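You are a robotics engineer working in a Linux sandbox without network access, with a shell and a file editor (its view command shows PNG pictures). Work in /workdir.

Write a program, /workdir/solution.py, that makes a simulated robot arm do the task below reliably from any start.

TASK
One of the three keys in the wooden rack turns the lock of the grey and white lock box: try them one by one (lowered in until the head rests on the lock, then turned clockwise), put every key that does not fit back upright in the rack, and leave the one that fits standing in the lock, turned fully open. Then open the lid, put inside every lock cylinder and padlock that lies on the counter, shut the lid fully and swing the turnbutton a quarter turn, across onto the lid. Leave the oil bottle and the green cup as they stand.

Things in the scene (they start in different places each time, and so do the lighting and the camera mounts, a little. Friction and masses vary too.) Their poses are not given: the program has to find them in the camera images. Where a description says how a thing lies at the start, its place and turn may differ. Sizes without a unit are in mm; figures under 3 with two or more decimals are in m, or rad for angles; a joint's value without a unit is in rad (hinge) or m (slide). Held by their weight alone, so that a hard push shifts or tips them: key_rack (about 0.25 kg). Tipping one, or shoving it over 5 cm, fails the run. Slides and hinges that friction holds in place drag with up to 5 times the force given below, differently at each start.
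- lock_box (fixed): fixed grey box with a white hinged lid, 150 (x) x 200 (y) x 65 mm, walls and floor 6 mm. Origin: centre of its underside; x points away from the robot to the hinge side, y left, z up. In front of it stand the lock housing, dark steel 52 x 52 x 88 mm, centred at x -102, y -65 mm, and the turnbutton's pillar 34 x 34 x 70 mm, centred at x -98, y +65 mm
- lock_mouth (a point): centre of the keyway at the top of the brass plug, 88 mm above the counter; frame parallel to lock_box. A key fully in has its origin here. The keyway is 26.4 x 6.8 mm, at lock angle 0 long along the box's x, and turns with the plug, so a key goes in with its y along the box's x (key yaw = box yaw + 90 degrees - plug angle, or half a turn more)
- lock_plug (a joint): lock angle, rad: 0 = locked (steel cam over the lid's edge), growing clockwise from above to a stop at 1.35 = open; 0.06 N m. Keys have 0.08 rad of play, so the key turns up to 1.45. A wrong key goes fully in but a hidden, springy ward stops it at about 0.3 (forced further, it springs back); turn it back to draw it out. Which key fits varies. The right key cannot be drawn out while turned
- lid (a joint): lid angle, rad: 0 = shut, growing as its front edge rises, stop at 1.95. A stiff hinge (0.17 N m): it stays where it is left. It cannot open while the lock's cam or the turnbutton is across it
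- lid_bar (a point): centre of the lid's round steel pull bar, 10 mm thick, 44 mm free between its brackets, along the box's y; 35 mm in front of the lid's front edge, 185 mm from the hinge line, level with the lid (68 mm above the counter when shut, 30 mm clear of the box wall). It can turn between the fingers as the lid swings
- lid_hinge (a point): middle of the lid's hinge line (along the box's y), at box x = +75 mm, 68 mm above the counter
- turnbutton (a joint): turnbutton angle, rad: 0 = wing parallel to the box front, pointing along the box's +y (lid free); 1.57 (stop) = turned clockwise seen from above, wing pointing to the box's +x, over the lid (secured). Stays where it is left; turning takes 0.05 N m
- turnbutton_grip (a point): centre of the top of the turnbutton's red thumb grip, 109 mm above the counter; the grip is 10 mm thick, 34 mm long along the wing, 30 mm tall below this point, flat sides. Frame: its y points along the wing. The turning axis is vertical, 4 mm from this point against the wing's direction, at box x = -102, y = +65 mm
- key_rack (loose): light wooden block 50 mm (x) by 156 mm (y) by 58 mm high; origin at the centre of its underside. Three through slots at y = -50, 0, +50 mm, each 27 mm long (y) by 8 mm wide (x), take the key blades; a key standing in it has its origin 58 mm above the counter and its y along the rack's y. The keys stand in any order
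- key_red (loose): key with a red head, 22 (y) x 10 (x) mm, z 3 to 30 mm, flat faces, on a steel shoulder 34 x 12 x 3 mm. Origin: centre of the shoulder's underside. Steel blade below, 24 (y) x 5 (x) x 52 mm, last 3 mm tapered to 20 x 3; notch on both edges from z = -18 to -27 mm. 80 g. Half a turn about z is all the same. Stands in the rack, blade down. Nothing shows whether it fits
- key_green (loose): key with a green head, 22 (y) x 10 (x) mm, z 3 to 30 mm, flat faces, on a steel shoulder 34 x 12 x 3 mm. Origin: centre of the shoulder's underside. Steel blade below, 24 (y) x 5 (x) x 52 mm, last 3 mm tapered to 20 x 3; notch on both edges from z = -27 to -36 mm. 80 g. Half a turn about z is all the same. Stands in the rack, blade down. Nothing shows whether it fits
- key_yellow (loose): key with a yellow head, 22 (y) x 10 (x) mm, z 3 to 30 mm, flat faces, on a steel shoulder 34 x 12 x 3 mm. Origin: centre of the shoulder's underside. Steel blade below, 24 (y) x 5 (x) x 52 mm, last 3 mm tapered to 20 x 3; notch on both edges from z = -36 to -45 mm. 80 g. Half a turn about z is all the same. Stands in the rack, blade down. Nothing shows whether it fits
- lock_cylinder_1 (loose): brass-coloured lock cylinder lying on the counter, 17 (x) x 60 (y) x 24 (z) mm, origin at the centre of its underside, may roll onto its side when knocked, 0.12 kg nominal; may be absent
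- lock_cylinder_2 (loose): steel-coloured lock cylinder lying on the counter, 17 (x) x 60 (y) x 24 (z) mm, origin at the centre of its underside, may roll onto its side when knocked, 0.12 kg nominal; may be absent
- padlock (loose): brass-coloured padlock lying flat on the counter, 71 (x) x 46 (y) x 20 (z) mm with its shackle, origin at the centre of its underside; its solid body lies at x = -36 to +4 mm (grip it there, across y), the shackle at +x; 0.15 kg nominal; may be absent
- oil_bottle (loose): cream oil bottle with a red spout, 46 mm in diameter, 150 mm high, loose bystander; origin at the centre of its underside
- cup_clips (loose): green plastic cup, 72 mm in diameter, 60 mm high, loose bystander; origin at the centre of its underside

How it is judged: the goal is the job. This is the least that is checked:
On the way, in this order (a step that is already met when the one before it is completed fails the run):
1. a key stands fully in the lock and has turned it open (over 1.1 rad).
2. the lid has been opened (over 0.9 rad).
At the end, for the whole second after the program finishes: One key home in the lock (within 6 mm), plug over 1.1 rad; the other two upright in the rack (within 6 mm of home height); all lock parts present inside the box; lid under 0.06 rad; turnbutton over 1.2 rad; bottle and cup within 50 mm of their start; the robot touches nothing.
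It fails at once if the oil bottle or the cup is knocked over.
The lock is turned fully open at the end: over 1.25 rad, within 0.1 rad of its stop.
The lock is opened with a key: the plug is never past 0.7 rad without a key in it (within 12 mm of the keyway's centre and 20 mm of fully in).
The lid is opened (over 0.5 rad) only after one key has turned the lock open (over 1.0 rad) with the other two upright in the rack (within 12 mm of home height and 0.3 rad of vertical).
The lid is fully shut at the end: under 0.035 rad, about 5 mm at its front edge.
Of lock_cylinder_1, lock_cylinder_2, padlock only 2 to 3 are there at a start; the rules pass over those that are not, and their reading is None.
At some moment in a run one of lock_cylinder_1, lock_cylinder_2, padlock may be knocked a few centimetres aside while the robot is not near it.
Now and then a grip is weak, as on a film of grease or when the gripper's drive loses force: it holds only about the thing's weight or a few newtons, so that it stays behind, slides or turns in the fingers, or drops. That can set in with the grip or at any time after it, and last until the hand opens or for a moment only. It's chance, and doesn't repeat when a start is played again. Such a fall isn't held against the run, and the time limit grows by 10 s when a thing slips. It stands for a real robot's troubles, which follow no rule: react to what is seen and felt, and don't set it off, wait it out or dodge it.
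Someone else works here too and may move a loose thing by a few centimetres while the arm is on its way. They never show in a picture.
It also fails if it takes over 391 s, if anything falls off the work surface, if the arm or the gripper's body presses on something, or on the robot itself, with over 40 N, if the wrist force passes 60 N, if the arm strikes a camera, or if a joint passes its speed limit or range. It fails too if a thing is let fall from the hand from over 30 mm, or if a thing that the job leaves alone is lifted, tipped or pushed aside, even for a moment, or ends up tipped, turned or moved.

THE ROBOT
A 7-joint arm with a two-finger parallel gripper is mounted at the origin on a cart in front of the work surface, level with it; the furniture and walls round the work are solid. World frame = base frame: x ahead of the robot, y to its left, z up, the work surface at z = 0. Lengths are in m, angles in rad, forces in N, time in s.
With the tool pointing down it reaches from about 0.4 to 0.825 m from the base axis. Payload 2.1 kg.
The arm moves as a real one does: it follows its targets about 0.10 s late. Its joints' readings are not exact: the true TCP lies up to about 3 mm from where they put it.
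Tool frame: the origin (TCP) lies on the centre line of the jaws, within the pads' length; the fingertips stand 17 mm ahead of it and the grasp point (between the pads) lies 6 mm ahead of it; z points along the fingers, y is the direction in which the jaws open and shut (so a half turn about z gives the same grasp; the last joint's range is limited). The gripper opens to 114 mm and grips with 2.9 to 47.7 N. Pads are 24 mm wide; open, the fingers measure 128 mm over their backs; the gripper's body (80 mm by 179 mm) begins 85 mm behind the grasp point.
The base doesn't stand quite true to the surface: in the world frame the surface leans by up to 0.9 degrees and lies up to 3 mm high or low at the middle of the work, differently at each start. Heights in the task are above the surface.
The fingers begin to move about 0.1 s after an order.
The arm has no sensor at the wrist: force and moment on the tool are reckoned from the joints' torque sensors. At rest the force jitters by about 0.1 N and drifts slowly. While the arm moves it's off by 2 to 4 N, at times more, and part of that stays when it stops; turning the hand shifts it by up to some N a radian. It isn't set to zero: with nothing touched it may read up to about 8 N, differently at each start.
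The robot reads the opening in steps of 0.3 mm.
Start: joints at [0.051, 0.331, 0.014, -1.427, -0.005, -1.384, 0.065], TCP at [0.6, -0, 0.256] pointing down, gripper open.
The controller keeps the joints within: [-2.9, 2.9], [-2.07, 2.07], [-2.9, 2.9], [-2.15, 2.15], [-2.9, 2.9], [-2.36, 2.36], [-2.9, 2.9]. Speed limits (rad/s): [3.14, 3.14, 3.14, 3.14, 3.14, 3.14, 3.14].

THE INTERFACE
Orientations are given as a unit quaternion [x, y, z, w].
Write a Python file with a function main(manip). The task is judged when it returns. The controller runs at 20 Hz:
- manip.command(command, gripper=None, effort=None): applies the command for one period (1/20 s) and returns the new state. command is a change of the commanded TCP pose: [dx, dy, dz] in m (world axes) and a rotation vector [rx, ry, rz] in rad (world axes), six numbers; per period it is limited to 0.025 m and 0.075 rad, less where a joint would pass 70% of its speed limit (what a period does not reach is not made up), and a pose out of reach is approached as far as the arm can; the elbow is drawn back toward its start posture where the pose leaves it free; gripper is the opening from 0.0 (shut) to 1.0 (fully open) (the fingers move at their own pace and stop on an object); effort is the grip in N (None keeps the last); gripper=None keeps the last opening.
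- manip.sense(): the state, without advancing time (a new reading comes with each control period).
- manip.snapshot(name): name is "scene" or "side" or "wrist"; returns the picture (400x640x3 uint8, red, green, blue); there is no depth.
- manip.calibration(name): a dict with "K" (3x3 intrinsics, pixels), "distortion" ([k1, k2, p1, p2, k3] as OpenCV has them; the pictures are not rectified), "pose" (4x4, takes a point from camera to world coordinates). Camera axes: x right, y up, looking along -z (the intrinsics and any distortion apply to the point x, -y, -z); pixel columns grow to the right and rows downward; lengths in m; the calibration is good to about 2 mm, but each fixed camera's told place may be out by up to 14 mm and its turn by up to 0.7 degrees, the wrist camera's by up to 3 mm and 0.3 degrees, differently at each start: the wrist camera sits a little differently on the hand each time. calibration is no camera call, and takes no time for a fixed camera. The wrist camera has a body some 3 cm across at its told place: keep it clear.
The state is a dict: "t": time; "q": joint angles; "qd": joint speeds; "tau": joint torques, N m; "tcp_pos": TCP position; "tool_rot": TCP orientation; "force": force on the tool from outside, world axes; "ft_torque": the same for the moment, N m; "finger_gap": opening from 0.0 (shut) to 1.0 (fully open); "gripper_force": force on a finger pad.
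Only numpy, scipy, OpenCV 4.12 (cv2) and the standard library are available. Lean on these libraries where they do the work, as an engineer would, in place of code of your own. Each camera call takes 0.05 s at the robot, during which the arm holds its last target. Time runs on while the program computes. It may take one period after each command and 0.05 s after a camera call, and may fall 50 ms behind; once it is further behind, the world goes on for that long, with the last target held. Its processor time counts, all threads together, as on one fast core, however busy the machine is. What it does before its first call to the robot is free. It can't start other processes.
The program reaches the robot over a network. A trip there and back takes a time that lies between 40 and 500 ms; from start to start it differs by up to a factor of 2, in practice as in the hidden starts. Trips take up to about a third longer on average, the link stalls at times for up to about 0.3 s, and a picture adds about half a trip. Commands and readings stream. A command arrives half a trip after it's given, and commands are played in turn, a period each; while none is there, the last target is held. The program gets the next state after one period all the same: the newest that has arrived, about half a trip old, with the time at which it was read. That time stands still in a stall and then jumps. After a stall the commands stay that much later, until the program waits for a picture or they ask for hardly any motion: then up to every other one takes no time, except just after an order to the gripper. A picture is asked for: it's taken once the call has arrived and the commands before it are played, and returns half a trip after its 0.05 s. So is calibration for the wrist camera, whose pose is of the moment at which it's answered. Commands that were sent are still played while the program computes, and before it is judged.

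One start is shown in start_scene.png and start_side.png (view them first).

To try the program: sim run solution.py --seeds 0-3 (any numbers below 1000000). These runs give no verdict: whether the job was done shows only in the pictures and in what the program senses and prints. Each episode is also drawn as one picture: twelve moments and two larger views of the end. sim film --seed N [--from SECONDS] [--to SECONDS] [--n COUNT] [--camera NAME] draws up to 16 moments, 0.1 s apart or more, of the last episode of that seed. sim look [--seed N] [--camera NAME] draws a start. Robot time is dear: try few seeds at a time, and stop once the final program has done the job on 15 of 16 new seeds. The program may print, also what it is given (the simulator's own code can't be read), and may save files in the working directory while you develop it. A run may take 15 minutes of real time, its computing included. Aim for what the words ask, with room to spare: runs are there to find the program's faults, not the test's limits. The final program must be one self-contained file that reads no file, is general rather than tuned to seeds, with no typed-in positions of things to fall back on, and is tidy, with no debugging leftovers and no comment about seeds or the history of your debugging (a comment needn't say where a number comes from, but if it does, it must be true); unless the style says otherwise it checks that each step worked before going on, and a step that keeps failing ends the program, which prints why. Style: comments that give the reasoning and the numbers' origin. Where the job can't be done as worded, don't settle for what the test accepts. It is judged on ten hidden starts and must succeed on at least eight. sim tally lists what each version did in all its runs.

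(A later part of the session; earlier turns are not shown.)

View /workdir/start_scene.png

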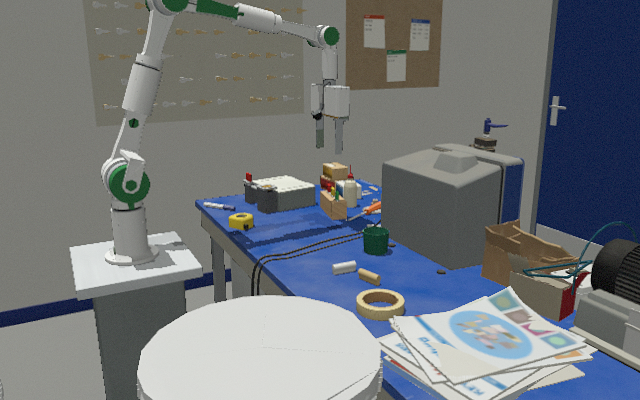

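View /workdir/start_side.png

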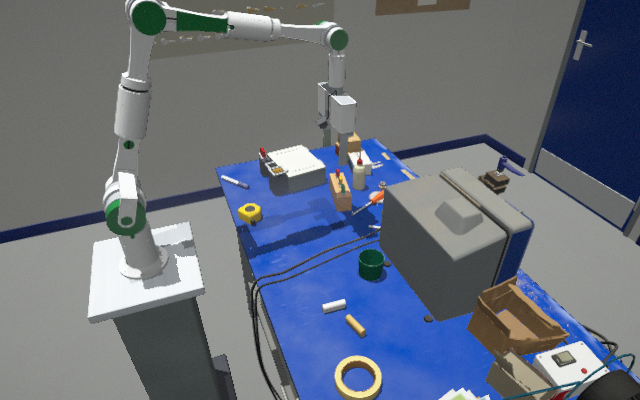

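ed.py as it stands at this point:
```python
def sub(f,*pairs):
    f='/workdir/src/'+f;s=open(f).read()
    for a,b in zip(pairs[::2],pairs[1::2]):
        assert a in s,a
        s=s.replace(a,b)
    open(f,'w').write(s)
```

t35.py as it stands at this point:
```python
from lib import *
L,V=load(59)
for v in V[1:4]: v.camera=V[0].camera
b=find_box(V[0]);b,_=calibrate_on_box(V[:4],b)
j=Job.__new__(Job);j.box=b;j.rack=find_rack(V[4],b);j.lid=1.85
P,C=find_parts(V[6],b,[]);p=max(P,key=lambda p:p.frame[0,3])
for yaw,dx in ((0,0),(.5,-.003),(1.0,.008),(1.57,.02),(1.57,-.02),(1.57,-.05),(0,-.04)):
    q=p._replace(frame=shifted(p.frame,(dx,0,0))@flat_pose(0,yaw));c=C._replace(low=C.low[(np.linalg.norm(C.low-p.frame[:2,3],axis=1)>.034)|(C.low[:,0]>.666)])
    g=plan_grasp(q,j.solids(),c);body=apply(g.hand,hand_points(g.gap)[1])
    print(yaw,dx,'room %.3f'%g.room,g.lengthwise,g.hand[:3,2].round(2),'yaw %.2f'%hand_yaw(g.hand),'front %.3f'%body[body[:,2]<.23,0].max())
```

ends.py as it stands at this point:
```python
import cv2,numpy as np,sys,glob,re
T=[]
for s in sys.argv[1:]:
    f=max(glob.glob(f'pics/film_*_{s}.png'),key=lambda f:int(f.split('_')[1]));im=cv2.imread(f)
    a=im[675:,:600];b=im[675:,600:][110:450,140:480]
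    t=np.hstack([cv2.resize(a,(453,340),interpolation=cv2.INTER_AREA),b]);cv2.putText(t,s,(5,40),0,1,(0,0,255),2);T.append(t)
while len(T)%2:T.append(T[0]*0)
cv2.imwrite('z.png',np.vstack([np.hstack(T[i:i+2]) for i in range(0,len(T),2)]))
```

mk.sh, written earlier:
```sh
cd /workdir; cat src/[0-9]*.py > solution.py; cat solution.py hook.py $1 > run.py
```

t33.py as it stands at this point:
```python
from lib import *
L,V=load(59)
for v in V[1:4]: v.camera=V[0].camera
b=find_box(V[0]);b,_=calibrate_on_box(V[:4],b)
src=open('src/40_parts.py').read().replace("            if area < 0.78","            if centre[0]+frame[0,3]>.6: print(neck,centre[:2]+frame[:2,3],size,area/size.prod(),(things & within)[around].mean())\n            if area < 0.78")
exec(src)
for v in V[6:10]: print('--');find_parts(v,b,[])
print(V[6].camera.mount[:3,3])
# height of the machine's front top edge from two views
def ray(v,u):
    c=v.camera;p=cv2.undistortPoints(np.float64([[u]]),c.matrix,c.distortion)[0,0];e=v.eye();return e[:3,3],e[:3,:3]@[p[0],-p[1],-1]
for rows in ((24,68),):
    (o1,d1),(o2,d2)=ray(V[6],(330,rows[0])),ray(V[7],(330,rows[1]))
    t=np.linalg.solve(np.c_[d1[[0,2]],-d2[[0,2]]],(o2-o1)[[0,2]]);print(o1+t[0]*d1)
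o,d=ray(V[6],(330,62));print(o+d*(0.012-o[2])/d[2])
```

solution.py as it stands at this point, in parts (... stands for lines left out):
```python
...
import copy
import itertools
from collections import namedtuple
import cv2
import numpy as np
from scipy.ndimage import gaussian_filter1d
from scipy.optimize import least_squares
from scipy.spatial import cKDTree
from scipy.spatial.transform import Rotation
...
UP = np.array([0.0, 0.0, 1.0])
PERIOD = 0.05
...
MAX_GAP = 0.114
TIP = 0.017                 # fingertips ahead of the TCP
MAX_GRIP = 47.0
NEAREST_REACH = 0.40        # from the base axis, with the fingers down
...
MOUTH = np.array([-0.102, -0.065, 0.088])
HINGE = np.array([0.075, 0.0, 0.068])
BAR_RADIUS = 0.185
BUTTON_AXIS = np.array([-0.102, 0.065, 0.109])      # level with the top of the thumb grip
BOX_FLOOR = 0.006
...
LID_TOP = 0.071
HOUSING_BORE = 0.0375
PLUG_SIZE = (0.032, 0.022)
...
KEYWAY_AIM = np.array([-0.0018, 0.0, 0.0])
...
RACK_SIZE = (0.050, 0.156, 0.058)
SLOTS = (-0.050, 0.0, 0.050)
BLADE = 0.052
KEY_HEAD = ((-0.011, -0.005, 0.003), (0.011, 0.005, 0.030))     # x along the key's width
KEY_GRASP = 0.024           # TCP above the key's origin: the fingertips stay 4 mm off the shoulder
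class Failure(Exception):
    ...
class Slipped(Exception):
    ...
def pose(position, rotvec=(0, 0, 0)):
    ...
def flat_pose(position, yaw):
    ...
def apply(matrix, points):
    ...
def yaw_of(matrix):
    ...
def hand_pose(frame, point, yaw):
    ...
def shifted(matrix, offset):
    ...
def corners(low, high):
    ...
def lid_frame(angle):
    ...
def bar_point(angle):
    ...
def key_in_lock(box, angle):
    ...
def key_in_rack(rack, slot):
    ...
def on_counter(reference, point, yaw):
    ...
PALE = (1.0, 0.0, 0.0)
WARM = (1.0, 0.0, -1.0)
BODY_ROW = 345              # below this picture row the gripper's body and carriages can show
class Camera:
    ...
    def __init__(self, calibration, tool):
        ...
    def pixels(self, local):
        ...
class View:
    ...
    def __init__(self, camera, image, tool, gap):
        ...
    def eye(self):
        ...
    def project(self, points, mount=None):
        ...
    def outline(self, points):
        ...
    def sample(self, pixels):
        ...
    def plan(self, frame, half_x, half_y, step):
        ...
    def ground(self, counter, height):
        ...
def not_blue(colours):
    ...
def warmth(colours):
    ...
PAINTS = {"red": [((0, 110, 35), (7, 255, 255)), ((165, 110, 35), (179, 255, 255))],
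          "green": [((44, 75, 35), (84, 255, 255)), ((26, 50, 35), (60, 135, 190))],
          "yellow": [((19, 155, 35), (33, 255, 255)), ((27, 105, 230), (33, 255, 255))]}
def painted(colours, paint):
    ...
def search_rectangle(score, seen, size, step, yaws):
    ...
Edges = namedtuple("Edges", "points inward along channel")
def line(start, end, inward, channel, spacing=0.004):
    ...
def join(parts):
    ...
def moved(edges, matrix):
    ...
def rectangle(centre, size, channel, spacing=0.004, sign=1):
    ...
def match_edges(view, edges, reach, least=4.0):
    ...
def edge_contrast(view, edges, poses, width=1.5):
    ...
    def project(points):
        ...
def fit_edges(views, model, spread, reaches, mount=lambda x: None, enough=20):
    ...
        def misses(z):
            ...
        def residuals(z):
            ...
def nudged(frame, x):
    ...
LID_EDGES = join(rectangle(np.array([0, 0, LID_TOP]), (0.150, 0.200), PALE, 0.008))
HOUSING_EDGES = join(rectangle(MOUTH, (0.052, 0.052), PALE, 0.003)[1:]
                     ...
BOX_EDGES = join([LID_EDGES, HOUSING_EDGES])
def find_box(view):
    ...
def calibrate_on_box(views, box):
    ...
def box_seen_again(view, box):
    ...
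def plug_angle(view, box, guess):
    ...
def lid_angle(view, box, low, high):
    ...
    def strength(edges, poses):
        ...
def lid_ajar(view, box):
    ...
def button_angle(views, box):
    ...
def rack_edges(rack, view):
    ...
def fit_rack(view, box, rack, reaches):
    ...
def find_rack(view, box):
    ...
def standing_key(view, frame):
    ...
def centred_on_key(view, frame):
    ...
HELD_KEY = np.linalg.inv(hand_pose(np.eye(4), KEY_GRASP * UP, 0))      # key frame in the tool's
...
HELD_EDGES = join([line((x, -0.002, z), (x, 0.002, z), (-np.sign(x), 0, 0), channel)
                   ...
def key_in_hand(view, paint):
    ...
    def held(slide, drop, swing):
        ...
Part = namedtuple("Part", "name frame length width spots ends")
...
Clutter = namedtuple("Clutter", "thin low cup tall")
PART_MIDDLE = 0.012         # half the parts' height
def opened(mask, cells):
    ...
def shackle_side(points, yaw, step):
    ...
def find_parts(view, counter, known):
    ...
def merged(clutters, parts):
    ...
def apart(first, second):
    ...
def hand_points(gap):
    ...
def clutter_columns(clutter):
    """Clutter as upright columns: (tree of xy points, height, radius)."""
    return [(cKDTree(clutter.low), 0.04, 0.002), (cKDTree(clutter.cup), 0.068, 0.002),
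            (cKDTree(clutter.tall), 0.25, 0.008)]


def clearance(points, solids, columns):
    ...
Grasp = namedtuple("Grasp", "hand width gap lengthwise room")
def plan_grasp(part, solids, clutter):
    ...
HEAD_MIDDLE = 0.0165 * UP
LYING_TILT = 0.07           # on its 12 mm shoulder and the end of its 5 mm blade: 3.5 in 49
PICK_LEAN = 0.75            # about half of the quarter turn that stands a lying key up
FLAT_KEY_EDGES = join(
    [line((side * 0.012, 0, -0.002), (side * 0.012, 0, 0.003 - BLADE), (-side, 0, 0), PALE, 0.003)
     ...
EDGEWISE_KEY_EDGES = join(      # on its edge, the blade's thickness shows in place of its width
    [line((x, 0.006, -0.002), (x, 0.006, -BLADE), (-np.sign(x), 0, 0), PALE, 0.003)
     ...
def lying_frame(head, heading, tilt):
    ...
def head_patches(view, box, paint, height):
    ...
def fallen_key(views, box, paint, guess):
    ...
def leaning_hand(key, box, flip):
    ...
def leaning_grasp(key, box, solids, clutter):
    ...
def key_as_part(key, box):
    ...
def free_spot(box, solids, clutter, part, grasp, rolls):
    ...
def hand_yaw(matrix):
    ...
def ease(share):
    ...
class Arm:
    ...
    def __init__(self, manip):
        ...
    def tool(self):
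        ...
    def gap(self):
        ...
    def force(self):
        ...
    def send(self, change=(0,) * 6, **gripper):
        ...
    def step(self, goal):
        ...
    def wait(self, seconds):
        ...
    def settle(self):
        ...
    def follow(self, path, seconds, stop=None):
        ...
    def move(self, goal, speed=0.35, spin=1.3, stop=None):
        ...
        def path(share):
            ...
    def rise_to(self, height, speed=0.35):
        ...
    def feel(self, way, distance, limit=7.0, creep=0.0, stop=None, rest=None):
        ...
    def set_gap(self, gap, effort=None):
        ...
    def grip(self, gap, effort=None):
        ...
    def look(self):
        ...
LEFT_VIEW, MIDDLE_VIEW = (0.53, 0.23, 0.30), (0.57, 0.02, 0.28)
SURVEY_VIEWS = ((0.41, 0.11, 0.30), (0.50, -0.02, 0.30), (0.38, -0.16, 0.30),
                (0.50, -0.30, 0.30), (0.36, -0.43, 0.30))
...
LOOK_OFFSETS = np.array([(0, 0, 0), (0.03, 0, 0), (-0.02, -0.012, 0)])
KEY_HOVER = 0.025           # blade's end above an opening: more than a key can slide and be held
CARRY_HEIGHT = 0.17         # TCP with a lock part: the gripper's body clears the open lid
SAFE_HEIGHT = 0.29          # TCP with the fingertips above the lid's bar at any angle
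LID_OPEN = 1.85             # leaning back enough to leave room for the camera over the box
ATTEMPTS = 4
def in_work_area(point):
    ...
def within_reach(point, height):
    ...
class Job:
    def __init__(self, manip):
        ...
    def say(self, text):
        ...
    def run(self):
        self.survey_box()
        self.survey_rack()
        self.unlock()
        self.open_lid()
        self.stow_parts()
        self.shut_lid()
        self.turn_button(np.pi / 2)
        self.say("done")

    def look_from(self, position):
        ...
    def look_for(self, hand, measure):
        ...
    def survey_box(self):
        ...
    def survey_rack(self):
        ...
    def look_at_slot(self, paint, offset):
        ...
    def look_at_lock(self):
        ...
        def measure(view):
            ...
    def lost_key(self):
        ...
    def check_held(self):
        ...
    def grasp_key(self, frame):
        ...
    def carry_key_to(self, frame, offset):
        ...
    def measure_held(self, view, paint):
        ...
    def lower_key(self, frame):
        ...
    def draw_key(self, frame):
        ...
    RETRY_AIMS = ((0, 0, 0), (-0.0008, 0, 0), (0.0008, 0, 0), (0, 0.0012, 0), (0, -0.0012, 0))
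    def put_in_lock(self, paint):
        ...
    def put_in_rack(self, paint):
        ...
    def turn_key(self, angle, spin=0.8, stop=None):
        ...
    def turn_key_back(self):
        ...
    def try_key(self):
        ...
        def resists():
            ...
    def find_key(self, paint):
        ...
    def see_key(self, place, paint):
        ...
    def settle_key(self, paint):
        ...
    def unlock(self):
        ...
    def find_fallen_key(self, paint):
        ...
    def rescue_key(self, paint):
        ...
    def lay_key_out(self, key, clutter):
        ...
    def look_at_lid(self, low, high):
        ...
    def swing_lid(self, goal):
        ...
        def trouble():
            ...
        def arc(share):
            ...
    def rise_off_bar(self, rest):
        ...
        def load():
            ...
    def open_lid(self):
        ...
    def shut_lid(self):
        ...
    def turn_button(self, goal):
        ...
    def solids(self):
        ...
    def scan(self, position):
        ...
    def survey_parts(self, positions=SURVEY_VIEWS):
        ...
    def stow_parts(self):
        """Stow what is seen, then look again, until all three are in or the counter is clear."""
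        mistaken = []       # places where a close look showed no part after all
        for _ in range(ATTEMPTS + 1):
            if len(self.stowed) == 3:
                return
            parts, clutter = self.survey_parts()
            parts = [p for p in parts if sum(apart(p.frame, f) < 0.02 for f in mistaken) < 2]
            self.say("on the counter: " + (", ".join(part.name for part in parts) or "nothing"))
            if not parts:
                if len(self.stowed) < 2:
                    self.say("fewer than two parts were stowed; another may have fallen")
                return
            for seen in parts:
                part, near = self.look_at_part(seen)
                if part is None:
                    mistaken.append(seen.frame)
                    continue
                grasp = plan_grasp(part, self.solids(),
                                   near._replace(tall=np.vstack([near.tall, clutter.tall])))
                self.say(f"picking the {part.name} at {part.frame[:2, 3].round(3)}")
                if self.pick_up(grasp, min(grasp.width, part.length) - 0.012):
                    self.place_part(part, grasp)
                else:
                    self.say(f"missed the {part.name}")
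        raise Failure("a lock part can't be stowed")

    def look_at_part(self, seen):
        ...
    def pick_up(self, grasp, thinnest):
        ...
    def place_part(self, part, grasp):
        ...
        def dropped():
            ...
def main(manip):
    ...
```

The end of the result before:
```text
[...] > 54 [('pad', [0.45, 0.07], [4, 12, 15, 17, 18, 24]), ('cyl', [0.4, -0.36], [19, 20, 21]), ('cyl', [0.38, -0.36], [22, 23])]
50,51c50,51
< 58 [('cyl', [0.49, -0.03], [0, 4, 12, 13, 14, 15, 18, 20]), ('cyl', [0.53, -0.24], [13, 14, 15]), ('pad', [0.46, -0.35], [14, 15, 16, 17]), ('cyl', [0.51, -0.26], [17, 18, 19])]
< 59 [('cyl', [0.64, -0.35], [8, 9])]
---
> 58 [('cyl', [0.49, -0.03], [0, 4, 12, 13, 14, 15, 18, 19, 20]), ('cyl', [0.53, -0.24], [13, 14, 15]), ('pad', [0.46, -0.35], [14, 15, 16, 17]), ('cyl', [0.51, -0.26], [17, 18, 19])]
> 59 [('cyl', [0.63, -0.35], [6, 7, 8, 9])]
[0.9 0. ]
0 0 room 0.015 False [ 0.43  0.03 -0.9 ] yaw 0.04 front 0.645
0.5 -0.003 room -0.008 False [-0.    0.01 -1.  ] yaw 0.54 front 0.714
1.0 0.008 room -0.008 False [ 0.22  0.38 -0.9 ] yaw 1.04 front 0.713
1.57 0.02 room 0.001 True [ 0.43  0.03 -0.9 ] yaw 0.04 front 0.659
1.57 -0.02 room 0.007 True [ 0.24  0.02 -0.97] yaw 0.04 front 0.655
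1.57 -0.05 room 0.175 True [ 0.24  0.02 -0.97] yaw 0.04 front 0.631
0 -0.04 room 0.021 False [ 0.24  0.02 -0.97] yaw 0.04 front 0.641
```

```bash
cd /workdir && python3 - <<'EOF'
from ed import sub
sub('40_parts.py','''    """Clutter as upright columns: (tree of xy points, height, radius)."""''','''    """Clutter as upright columns: (tree of xy points, height, radius). The tall ones are so wide
    that a hand among them has less room than a pick-up accepts."""''','(cKDTree(clutter.tall), 0.25, 0.008)','(cKDTree(clutter.tall), 0.25, 0.013)')
sub('60_job.py','''                if len(self.stowed) < 2:
                    self.say("fewer than two parts were stowed; another may have fallen")
''','','''        self.say("done")
''','''        self.say("done" if len(self.stowed) >= 2 else "box secured, but a lock part is missing: it "
                 "has fallen, into the box or off the counter, or lies out of sight")
''')
EOF
python3 t35.py; sh mk.sh; awk 'length>100' solution.py; sim run solution.py --seeds 204,300-302
```

```text
0 0 room 0.010 False [ 0.43  0.03 -0.9 ] yaw 0.04 front 0.645
0.5 -0.003 room -0.013 False [-0.    0.01 -1.  ] yaw 0.54 front 0.714
1.0 0.008 room -0.013 False [ 0.12 -0.07 -0.99] yaw 1.04 front 0.723
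1.57 0.02 room -0.004 True [ 0.43  0.03 -0.9 ] yaw 0.04 front 0.659
1.57 -0.02 room 0.014 True [ 0.43  0.03 -0.9 ] yaw 0.04 front 0.625
1.57 -0.05 room 0.175 True [ 0.24  0.02 -0.97] yaw 0.04 front 0.631
0 -0.04 room 0.016 False [ 0.24  0.02 -0.97] yaw 0.04 front 0.641
seed 204: ran (182.87 s, 0.8 s of it while the program computed)
  peaks (forces smoothed over 0.04 s; joint_speed as a share of its limit): {'wrist_N': 23.82, 'joint_speed': 0.52}; upsets: ['lock_cylinder_1 knocked at 25.5 s']
  printed:
    [ 14.1 s] box at [0.556 0.291 0.002], yaw -0.10
    [ 18.2 s] rack at [ 0.511 -0.004  0.001], yaw -0.05
    [ 44.9 s] the red key fits: lock open at 1.35 rad
    [ 61.6 s] lid open
    [ 78.8 s] on the counter: cylinder, cylinder
    [ 81.6 s] picking the cylinder at [ 0.362 -0.404]
    [110.3 s] picking the cylinder at [ 0.634 -0.352]
    [145.0 s] on the counter: nothing
    [168.0 s] lid shut (-0.009 rad)
    [170.3 s] turnbutton at 0.30 rad
    [181.5 s] turnbutton at 1.62 rad
    [181.5 s] done
seed 300: ran (209.28 s, 0.41 s of it while the program computed)
  peaks (forces smoothed over 0.04 s; joint_speed as a share of its limit): {'wrist_N': 25.97, 'joint_speed': 0.51}; upsets: ['lock_cylinder_1 was moved 15 mm at 109.2 s']
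  printed:
    [ 12.6 s] box at [ 0.544  0.289 -0.   ], yaw 0.20
    [ 16.3 s] rack at [0.648 0.036 0.001], yaw 0.20
    [ 50.8 s] the green key doesn't fit and is back in the rack
    [ 74.8 s] the yellow key fits: lock open at 1.35 rad
    [ 91.0 s] lid open
    [108.1 s] on the counter: padlock, cylinder, cylinder
    [110.9 s] picking the padlock at [ 0.444 -0.436]
    [135.7 s] picking the cylinder at [ 0.508 -0.385]
    [160.5 s] picking the cylinder at [0.439 0.075]
    [195.7 s] lid shut (-0.006 rad)
    [197.9 s] turnbutton at 0.36 rad
    [207.9 s] turnbutton at 1.62 rad
    [207.9 s] done
seed 301: ran (178.87 s, 0.6 s of it while the program computed)
  peaks (forces smoothed over 0.04 s; joint_speed as a share of its limit): {'wrist_N': 22.23, 'joint_speed': 0.52}; upsets: ['lock_cylinder_1 was moved 23 mm at 22.9 s']
  printed:
    [ 12.7 s] box at [ 0.577  0.312 -0.004], yaw -0.05
    [ 21.5 s] rack at [ 0.564 -0.015 -0.004], yaw -0.13
    [ 46.7 s] the red key fits: lock open at 1.36 rad
    [ 62.4 s] lid open
    [ 78.2 s] on the counter: padlock, cylinder, cylinder
    [ 80.1 s] picking the padlock at [ 0.557 -0.42 ]
    [106.4 s] picking the cylinder at [ 0.358 -0.375]
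    [129.8 s] picking the cylinder at [0.454 0.025]
    [165.3 s] lid shut (-0.009 rad)
    [167.3 s] turnbutton at 0.42 rad
    [177.5 s] turnbutton at 1.62 rad
    [177.5 s] done
seed 302: ran (182.63 s, 0.42 s of it while the program computed)
  peaks (forces smoothed over 0.04 s; joint_speed as a share of its limit): {'wrist_N': 27.61, 'joint_speed': 0.52}; upsets: ['lock_cylinder_1 was moved 35 mm at 77.5 s']
  printed:
    [ 13.3 s] box at [ 0.522  0.264 -0.001], yaw -0.10
    [ 16.8 s] rack at [ 0.645  0.01  -0.   ], yaw -0.21
    [ 43.1 s] the yellow key fits: lock open at 1.35 rad
    [ 60.1 s] lid open
    [ 76.7 s] on the counter: cylinder, cylinder, padlock
    [ 81.1 s] picking the cylinder at [ 0.444 -0.336]
    [106.3 s] picking the cylinder at [ 0.334 -0.364]
    [130.2 s] picking the padlock at [0.459 0.06 ]
    [168.4 s] lid shut (-0.006 rad)
    [170.6 s] turnbutton at 0.39 rad
    [181.2 s] turnbutton at 1.62 rad
    [181.2 s] done
seed 204 drawn, picture: /workdir/pics/film_84_204.png
seed 300 drawn, picture: /workdir/pics/film_84_300.png
seed 301 drawn, picture: /workdir/pics/film_84_301.png
seed 302 drawn, picture: /workdir/pics/film_84_302.png
4 run
```

```bash
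cd /workdir && md5sum solution.py; sed -n 1,345p src/60_job.py
```

```bash
cd /workdir && sed -n 1,115p src/40_parts.py; python3 ends.py 204 300 301 302
```

View /workdir/z.png

```text
5ddf6598cdbf0abebe6ad6e62f9da6e6  solution.py

# ---------------------------------------------------------------- the job

# Viewpoints (TCP, fingers down) that between them cover the part of the counter in reach. Those
# of the survey are staggered, so that what the fingers hide in one is whole in another.
LEFT_VIEW, MIDDLE_VIEW = (0.53, 0.23, 0.30), (0.57, 0.02, 0.28)
SURVEY_VIEWS = ((0.55, -0.04, 0.32), (0.42, 0.08, 0.32), (0.39, -0.11, 0.32),
                (0.38, -0.29, 0.32), (0.40, -0.45, 0.32), (0.55, -0.34, 0.32))
# A smudge on the lens can hide a thing, so what isn't seen is looked for twice more, from aside.
LOOK_OFFSETS = np.array([(0, 0, 0), (0.03, 0, 0), (-0.02, -0.012, 0)])
KEY_HOVER = 0.025           # blade's end above an opening: more than a key can slide and be held
CARRY_HEIGHT = 0.17         # TCP with a lock part: the gripper's body clears the open lid
SAFE_HEIGHT = 0.29          # TCP with the fingertips above the lid's bar at any angle
LID_OPEN = 1.85             # leaning back enough to leave room for the camera over the box
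ATTEMPTS = 4


def in_work_area(point):
    """True on the stretch of counter that the viewpoints cover and the arm can reach."""
    return 0.28 < point[0] < 0.69 and -0.60 < point[1] < 0.45


def within_reach(point, height):
    """A TCP position at this height over the point, or just beyond it if it is too near."""
    return (*point[:2] * max(1, NEAREST_REACH / np.linalg.norm(point[:2])), height)


class Job:
    def __init__(self, manip):
        self.arm = Arm(manip)
        self.box = self.rack = None
        self.lock_angle = self.lid = 0.0
        self.slots = {}             # colour of a key -> its slot in the rack
        self.held = HELD_KEY
        self.stowed = []            # where parts were put in the box

    def say(self, text):
        print(f"[{self.arm.state['t']:5.1f} s] {text}")

    def run(self):
        self.survey_box()
        self.survey_rack()
        self.unlock()
        self.open_lid()
        self.stow_parts()
        self.shut_lid()
        self.turn_button(np.pi / 2)
        self.say("done" if len(self.stowed) >= 2 else "box secured, but a lock part is missing: it "
                 "has fallen, into the box or off the counter, or lies out of sight")

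    def look_from(self, position):
        self.arm.move(hand_pose(np.eye(4), position, 0))
        return self.arm.look()

    def look_for(self, hand, measure):
        """measure(picture) from this pose of the hand, or, while that is None, from beside it."""
        for offset in LOOK_OFFSETS:
            self.arm.move(hand @ pose(offset))
            result = measure(self.arm.look())
            if result is not None:
                break
        return result

    # ------------------------------------------------------------ finding things

    def survey_box(self):
        """Find the box, and calibrate the camera's mount on it."""
        arm = self.arm
        for offset in ((0, 0, 0), (0.04, -0.05, 0.03), (-0.02, 0.06, 0.03)):
            views = [self.look_from(np.add(LEFT_VIEW, offset))]
            box = find_box(views[0])
            if box is not None:
                break
        else:
            raise Failure("the lock box was not found")
        for yaw in (-1.3, 0.0, 1.5):
            arm.move(hand_pose(box, MOUTH + 0.065 * UP, yaw))
            views.append(arm.look())
        self.box, share = calibrate_on_box(views, box)
        if share < 0.55:
            raise Failure(f"the box's edges fit the pictures badly ({share:.0%})")
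        self.lock_angle = plug_angle(views[2], self.box, 0.0) or 0.0
        self.say(f"box at {self.box[:3, 3].round(3)}, yaw {yaw_of(self.box):.2f}")
        if (button_angle(views, self.box) or 0.0) > 0.6:        # would reach over the lid
            self.turn_button(0.0)

    def survey_rack(self):
        """Find the rack from high up, and which key stands in which slot."""
        self.arm.rise_to(0.19)
        for offset, yaw in (((0, -0.04, 0), np.pi / 2), ((-0.04, -0.06, 0.02), 0),
                            ((0, 0.07, 0.02), 0)):
            self.arm.move(hand_pose(np.eye(4), np.add(MIDDLE_VIEW, offset), yaw))
            view = self.arm.look()
            rack = find_rack(view, self.box)
            if rack is None:
                continue
            self.rack = rack
            if not self.slots:
                found = {standing_key(view, key_in_rack(rack, slot)): slot for slot in SLOTS}
                if None in found or len(found) < 3:
                    continue
                self.slots = found
            self.say(f"rack at {rack[:3, 3].round(3)}, yaw {yaw_of(rack):.2f}")
            return
        raise Failure("the rack with its keys was not found")

    def look_at_slot(self, paint, offset):
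        """Go to `offset` from a key's place in the rack and measure the rack afresh, as someone
        may have moved it. Returns the picture."""
        for attempt in range(ATTEMPTS):
            back = (-0.015 * max(attempt - 1, 0), 0, 0)     # shows more of the rack
            slot = key_in_rack(self.rack, self.slots[paint])
            self.arm.move(hand_pose(slot, np.add(offset, back), 0))
            view = self.arm.look()
            before, rack = self.rack, fit_rack(view, self.box, self.rack, (6, 3, 2))
            if rack is None:
                self.survey_rack()
                continue
            self.rack = rack
            if apart(before, rack) < 0.004:
                return view
        raise Failure("the rack can't be measured from close by")

    def look_at_lock(self):
        """From above the lock, with an empty hand: its angle, and the colour of the key in it."""
        def measure(view):
            angle = plug_angle(view, self.box, self.lock_angle)
            if angle is not None:
                self.lock_angle = angle
                return standing_key(view, key_in_lock(self.box, angle))
            self.lock_angle = 0.7       # mid-range: from here the search covers all angles
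            return None

        self.arm.set_gap(0.07)
        self.arm.rise_to(apply(self.box, MOUTH)[2] + 0.075)
        for _ in range(2):      # again if the hand wasn't in line with the plug
            guess = self.lock_angle
            paint = self.look_for(hand_pose(key_in_lock(self.box, guess), 0.075 * UP, 0), measure)
            if abs(self.lock_angle - guess) < 0.3:
                break
        return paint

    # ------------------------------------------------------------ handling keys

    def lost_key(self):
        return self.arm.gap < 0.006     # the head is 10 mm thick

    def check_held(self):
        if self.lost_key():
            raise Slipped

    def grasp_key(self, frame):
        """From above: close on the head of the key that stands at `frame`."""
        arm, above = self.arm, 0.026        # fingertips 3 mm over the head
        arm.set_gap(0.034)
        arm.move(hand_pose(frame, (KEY_GRASP + above) * UP, 0))
        arm.settle()
        reached = arm.feel(-frame[:3, 2], above)
        if reached is not None and reached < above - 0.006:
            raise Slipped
        if not 0.008 < arm.grip(0, MAX_GRIP) < 0.013:
            raise Slipped
        self.held = HELD_KEY

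    def carry_key_to(self, frame, offset):
        """Move so that the held key's origin is at `offset` in `frame`, and the key upright."""
        self.arm.move(frame @ pose(offset) @ np.linalg.inv(self.held), stop=self.lost_key)
        self.check_held()

    def measure_held(self, view, paint):
        self.check_held()
        held = key_in_hand(view, paint)
        if held is not None:
            self.held = held
        slip = np.linalg.inv(HELD_KEY) @ self.held
        if np.linalg.norm(apply(slip, -BLADE * UP) + BLADE * UP) > 0.004:
            self.say(f"the {paint} key has moved in the fingers: its end by "
                     f"{(1000 * (apply(slip, -BLADE * UP) + BLADE * UP)).round(1)} mm")

    def lower_key(self, frame):
        """From the hover: lower the held key until its shoulder rests at `frame`. Coming down in
        one go keeps the joints from reversing, where their friction would throw the blade
        aside. False, and back at the hover, if it is stopped short."""
        arm, above = self.arm, BLADE + 0.006
        early, late = 0.0055, 0.009     # the seat's height is uncertain; the last notch is 8 mm off
        self.carry_key_to(frame, above * UP)
        arm.settle()
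        reached = arm.feel(-frame[:3, 2], above + late, creep=early + late, stop=self.lost_key)
        self.check_held()
        if reached is not None and reached > above - early:
            return True
        self.say("the key stopped short" if reached else "the key found no seat")
        self.draw_key(frame)
        return False

    def draw_key(self, frame):
        """Draw the held key up out of `frame`, to the hover. A notch catches if the blade leans
        on the cam's end of the keyway. So first take any side load off, pull gently, and after
        a catch try a little to the side."""
        arm, along, up = self.arm, frame[:3, 0], frame[:3, 2]
        arm.settle()
        rest, offset = arm.force, (arm.tool - arm.target)[:3, 3] @ along
        for aside in (offset - 0.0003, -0.0007, -0.0007, 0.0022, 0.0007):
            arm.move(shifted(arm.target, aside * along))
            left = BLADE - apply(np.linalg.inv(frame), (arm.target @ self.held)[:3, 3])[2] - 0.005
            free = left <= 0 or arm.feel(up, left, 12.0, stop=self.lost_key, rest=rest) is None
            self.check_held()
            if free:
                arm.move(shifted(arm.target, (KEY_HOVER + 0.005 + min(left, 0)) * up))
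                return
            self.say("the key caught on the way out")
            arm.move(shifted(arm.target, -0.001 * up))
            arm.settle()
        raise Failure("the key can't be drawn out")

    # Where else to aim, along and across the blade, if a key is stopped short.
    RETRY_AIMS = ((0, 0, 0), (-0.0008, 0, 0), (0.0008, 0, 0), (0, 0.0012, 0), (0, -0.0012, 0))

    def put_in_lock(self, paint):
        for aim in self.RETRY_AIMS:
            # 8 mm to the side, the plug's brass lies behind the blade's end.
            hover = (0, -0.008, BLADE + KEY_HOVER)
            self.carry_key_to(key_in_lock(self.box, self.lock_angle), hover)
            view = self.arm.look()
            self.measure_held(view, paint)
            angle = plug_angle(view, self.box, self.lock_angle)
            self.lock_angle = self.lock_angle if angle is None else angle
            if self.lower_key(key_in_lock(self.box, self.lock_angle) @ pose(KEYWAY_AIM + aim)):
                return
        raise Failure(f"the {paint} key doesn't go into the lock")

    def put_in_rack(self, paint):
        for aim in self.RETRY_AIMS:
            # 15 mm to the side, wood lies behind the blade's end; 12 mm back, the fingers leave
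            # one end of the rack in view.
            view = self.look_at_slot(paint, (-0.012, 0.015, KEY_GRASP + BLADE + KEY_HOVER))
            self.measure_held(view, paint)
            slot = key_in_rack(self.rack, self.slots[paint])
            if self.lower_key(slot @ pose(np.multiply(aim, 2))):    # the slot has more play
                self.arm.grip(0.034)
                self.arm.set_gap(0.07)
                self.arm.move(shifted(self.arm.target, 0.05 * UP))
                return
        raise Failure(f"the {paint} key doesn't go back into the rack")

    def turn_key(self, angle, spin=0.8, stop=None):
        """Turn the seated key about the lock's axis, to this angle of the hand."""
        arm, axis = self.arm, key_in_lock(self.box, 0)
        start = np.linalg.inv(axis) @ arm.target
        turn = -angle - hand_yaw(start)
        return arm.follow(lambda share: axis @ flat_pose(0, share * turn) @ start,
                          max(1.875 * abs(turn) / spin, 0.4), stop)

    def turn_key_back(self):
        self.turn_key(-0.1)         # past zero by the play, to bring the plug home
        self.turn_key(0.0)
        self.lock_angle = 0.0

    def try_key(self):
        """With a key seated in the lock and held: turn it fully open (True), or find the ward in
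        the way and turn it back (False), before it can be forced past."""
        arm = self.arm
        if 0.1 < self.lock_angle < 1.1:     # after a slip, the test starts afresh
            self.turn_key_back()
            arm.settle()
        closed, before, grips = arm.gap, arm.state, []

        def resists():
            """The ward pries the jaws apart, twists the wrist and may lift the key. Each sign
            alone is unsure, but so weighted their sum measured about 1 at most with the right
            key, and 2 or more with a wrong one at 0.5 rad."""
            grips.append(arm.state["gripper_force"])
            signs = ((arm.gap - closed) / 0.0005
                     + (arm.state["ft_torque"][2] - before["ft_torque"][2]) / 1.5
                     + (arm.state["tcp_pos"][2] - before["tcp_pos"][2]) / 0.006)
            return signs > 1.4 and -hand_yaw(np.linalg.inv(self.box) @ arm.tool) < 1.1

        # The pause lets the arm and its readings catch up with the order.
        free = self.lock_angle > 1.1 or (self.turn_key(0.5, stop=resists) and
                                         arm.follow(lambda _: arm.target, arm.trip + 0.8, resists))
        # To the stop at 1.35, plus the key's play and a little for the give of wrist and pads.
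        if free and self.turn_key(1.5, stop=resists):
            arm.settle()
            self.turn_key(1.42)
            self.lock_angle = 1.35
            return True
        self.turn_key_back()
        if min(grips) < 0.8 * MAX_GRIP:     # weak jaws give way to the plug's friction too
            raise Slipped
        return False

    def find_key(self, paint):
        """After a slip: let go, and see where the key is."""
        self.say(f"the {paint} key has slipped")
        self.arm.grip(0.034)
        self.arm.rise_to(0.17)
        order = ["lock", "rack"]
        if apart(self.arm.tool, self.rack) < apart(self.arm.tool, key_in_lock(self.box, 0)):
            order.reverse()
        for place in order:
            if self.see_key(place, paint) is not None:
                self.say(f"it stands in the {place}")
                return place
        return "counter"

    def see_key(self, place, paint):
        """The key's frame if it is seen standing in this place, else None. The hand ends up
        open above it."""
        if place == "lock":
            there = self.look_at_lock() == paint
            return key_in_lock(self.box, self.lock_angle) if there else None
        self.arm.set_gap(0.07)
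        if apart(self.arm.target, self.rack) > 0.07:
            self.arm.rise_to(0.16)
        for offset in LOOK_OFFSETS:
            view = self.look_at_slot(paint, 0.08 * UP + offset)
            frame = centred_on_key(view, key_in_rack(self.rack, self.slots[paint]))
            if standing_key(view, frame) == paint:
                return frame
        return None

    def settle_key(self, paint):
        """Try one key, and leave it turned open in the lock (True) or upright in the rack.
        Whenever it slips, the work goes on from wherever it is then found."""
        arm, place, fits = self.arm, "rack", None
        for _ in range(2 * ATTEMPTS):
            try:
                if place == "counter":
                    self.rescue_key(paint)
                    if self.see_key("lock", paint) is None:
                        raise Slipped
                    place = "lock"
                if place == "rack":
                    frame = self.see_key("rack", paint)
                    if frame is None:
                        raise Slipped
                    if fits is False:
                        return False
                    self.grasp_key(frame)
                    arm.move(shifted(arm.target, (BLADE + 0.035) * frame[:3, 2]), speed=0.12)
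                    arm.rise_to(apply(self.box, MOUTH)[2] + KEY_GRASP + BLADE + KEY_HOVER)
                    self.check_held()
                    self.put_in_lock(paint)
                    slip = np.linalg.inv(HELD_KEY) @ self.held
                    if abs(slip[2, 3]) > 0.005 or abs(slip[0, 2]) > 0.05:
```

```text

# ---------------------------------------------------------------- the lock parts

# A part's frame lies on the counter under the place to grip it, x along a cylinder or towards
# the padlock's shackle. It can be gripped across its width at the offsets in `spots` along x,
# and end to end if `ends` gives the offset of its middle and its whole length.
Part = namedtuple("Part", "name frame length width spots ends")
# What else a picture shows on the counter, as world xy points: thin things such as cables,
# small things, which only the fingers could meet, the green cup, and other big things, which are
# taken to be tall.
Clutter = namedtuple("Clutter", "thin low cup tall")
PART_MIDDLE = 0.012         # half the parts' height


def opened(mask, cells):
    disc = cv2.getStructuringElement(cv2.MORPH_ELLIPSE, (cells, cells))
    return cv2.morphologyEx(mask.astype(np.uint8), cv2.MORPH_OPEN, disc)


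def broad(mask, radius):
    """What is left of the mask by an opening with a large disc, found faster by distances."""
    def depth(mask):
        return cv2.distanceTransform(mask.astype(np.uint8), cv2.DIST_L2, cv2.DIST_MASK_PRECISE)

    return depth(depth(mask) <= radius) <= radius + 1


def shackle_side(points, yaw, step):
    """Which of the four sides of a padlock's body the points (cells of size `step`, about the
    body's centre) suggest for the shackle, which reaches 20 to 51 mm out; None if too few do."""
    sides = yaw + np.pi / 2 * np.arange(4)
    votes = [np.sum((abs(local[:, 0] - 0.039) < 0.012) & (abs(local[:, 1]) < 0.018))
             for local in (apply(flat_pose(0, -side), points) for side in sides)]
    return sides[np.argmax(votes)] if max(votes) * step ** 2 > 1.5e-4 else None


def find_parts(view, counter, known):
    """The lock parts and the clutter in a picture; `known` lists corner points of things to
    pass over. Parts are told by the size of their patch on the blue counter. Whatever is
    thinner than 10 mm (cables, hex keys, the padlock's shackle) is rubbed out first."""
    frame, step = view.ground(counter, PART_MIDDLE), 0.0015
    view = copy.copy(view)
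    view.image = view.image.copy()
    for points in known:
        view.image[view.outline(points) > 0] = (0, 0, 255)
    colours, seen, cells = view.plan(frame, 0.21, 0.32, step)
    hidden = colours[..., 2] - colours[..., 1] > 250
    green = colours[..., 1] > 1.15 * np.maximum(colours[..., 0], 0.87 * colours[..., 2])
    things = (not_blue(colours) | green) & seen
    warm = warmth(colours) > 0.08       # steel measured up to 0.04, brass mostly 0.15 to 0.3
    rim = cv2.dilate((~seen).astype(np.uint8), np.ones((3, 3)), borderValue=1) > 0
    blue = cv2.findNonZero(opened(seen & ~things, 5))
    if blue is None:
        return [], Clutter(*np.zeros((4, 0, 2)))
    # The blue's hull ends at the counter's edge, and so parts a thing there from the floor beyond.
    within = cv2.fillConvexPoly(np.zeros(seen.shape, np.uint8), cv2.convexHull(blue), 1)
    within = cv2.erode(within, np.ones((3, 3))) > 0
    metal = things & within & ~green & ~painted(colours, "red") & ~painted(colours, "yellow")
    metal &= ~broad(things | ~seen, 0.05 / step)        # a wall that a part may lie against
    parts = []
    # Parts that touch are told apart by colour, or by rubbing out all that is under 28 mm wide,
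    # which leaves only the padlock; once that is stowed, its neighbour shows on its own.
    for mask, neck in ((metal, 7), (metal & warm, 7), (metal & ~warm, 7), (metal, 19)):
        count, labels, stats, _ = cv2.connectedComponentsWithStats(opened(mask, neck))
        for label in range(1, count):
            area = stats[label, cv2.CC_STAT_AREA] * step ** 2
            if not 6e-4 < area < 32e-4 or (rim & (labels == label)).any():
                continue
            patch = labels == label
            centre, size, turn = cv2.minAreaRect(np.float32(cells[patch][:, :2] * 1000))
            centre, size = np.append(centre, 0) / 1000, np.array(size) / 1000 + step
            yaw = np.radians(turn) + (np.pi / 2 if size[1] > size[0] else 0)
            around = (cv2.dilate(patch.astype(np.uint8), np.ones((7, 7))) > 0) & ~patch
            if area < 0.78 * size.prod() or (things & within)[around].mean() > 0.5:
                continue        # ragged, or only a piece of something larger
            if 0.053 < size.max() < 0.074 and 0.014 < size.min() < 0.032 and neck == 7:
                name, length, width, ends = "cylinder", 0.060, size.min(), (0, 0.060)
            elif 0.031 < size.min() and 0.040 < size.max() < 0.056 and warm[patch].mean() > 0.4:
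                name, length, width, ends = "padlock", 0.040, 0.046, (0.0155, 0.071)
                # The shackle shows on one side, or failing that is behind something known.
                sides = (shackle_side(cells[where] - centre, yaw, step)
                         for where in (things & ~patch & ~warm, hidden))
                yaw = next((side for side in sides if side is not None), None)
                if yaw is None:
                    continue
            else:
                continue
            place = frame @ flat_pose(centre - PART_MIDDLE * UP, yaw)
            if all(apart(place, other.frame) > 0.015 for other in parts):
                parts.append(Part(name, place, length, width, (0, 0.008, -0.008), ends))
    big = opened(things & ~green & ~painted(colours, "yellow"), 23)
    thin, low, cup, tall = (apply(frame, cells[::2, ::2][mask[::2, ::2] > 0])[:, :2] for mask in
                            (opened(things, 3), opened(things, 7), opened(things & green, 23), big))
    tall = tall[tall[:, 0] > NEAREST_REACH]     # nearer, it is the floor that shows
    return parts, merged([Clutter(thin, low, cup, tall)], parts)


def merged(clutters, parts):
    """The clutter of several pictures. A part that one of them shows is not a tall thing."""
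    clutter = Clutter(*map(np.vstack, zip(*clutters)))
    tall = clutter.tall
    for part in parts:
        tall = tall[np.linalg.norm(tall - part.frame[:2, 3], axis=1) > 0.04]
    return clutter._replace(tall=tall)


def apart(first, second):
    return np.linalg.norm(first[:2, 3] - second[:2, 3])


# ---------------------------------------------------------------- choosing a grasp

def hand_points(gap):
    """Points on the fingers, and on the gripper's body and the camera, in the tool frame."""
    fingers = [(x, side * (gap / 2 + back * (0.007 + 0.12 * (TIP - z))), z)
```

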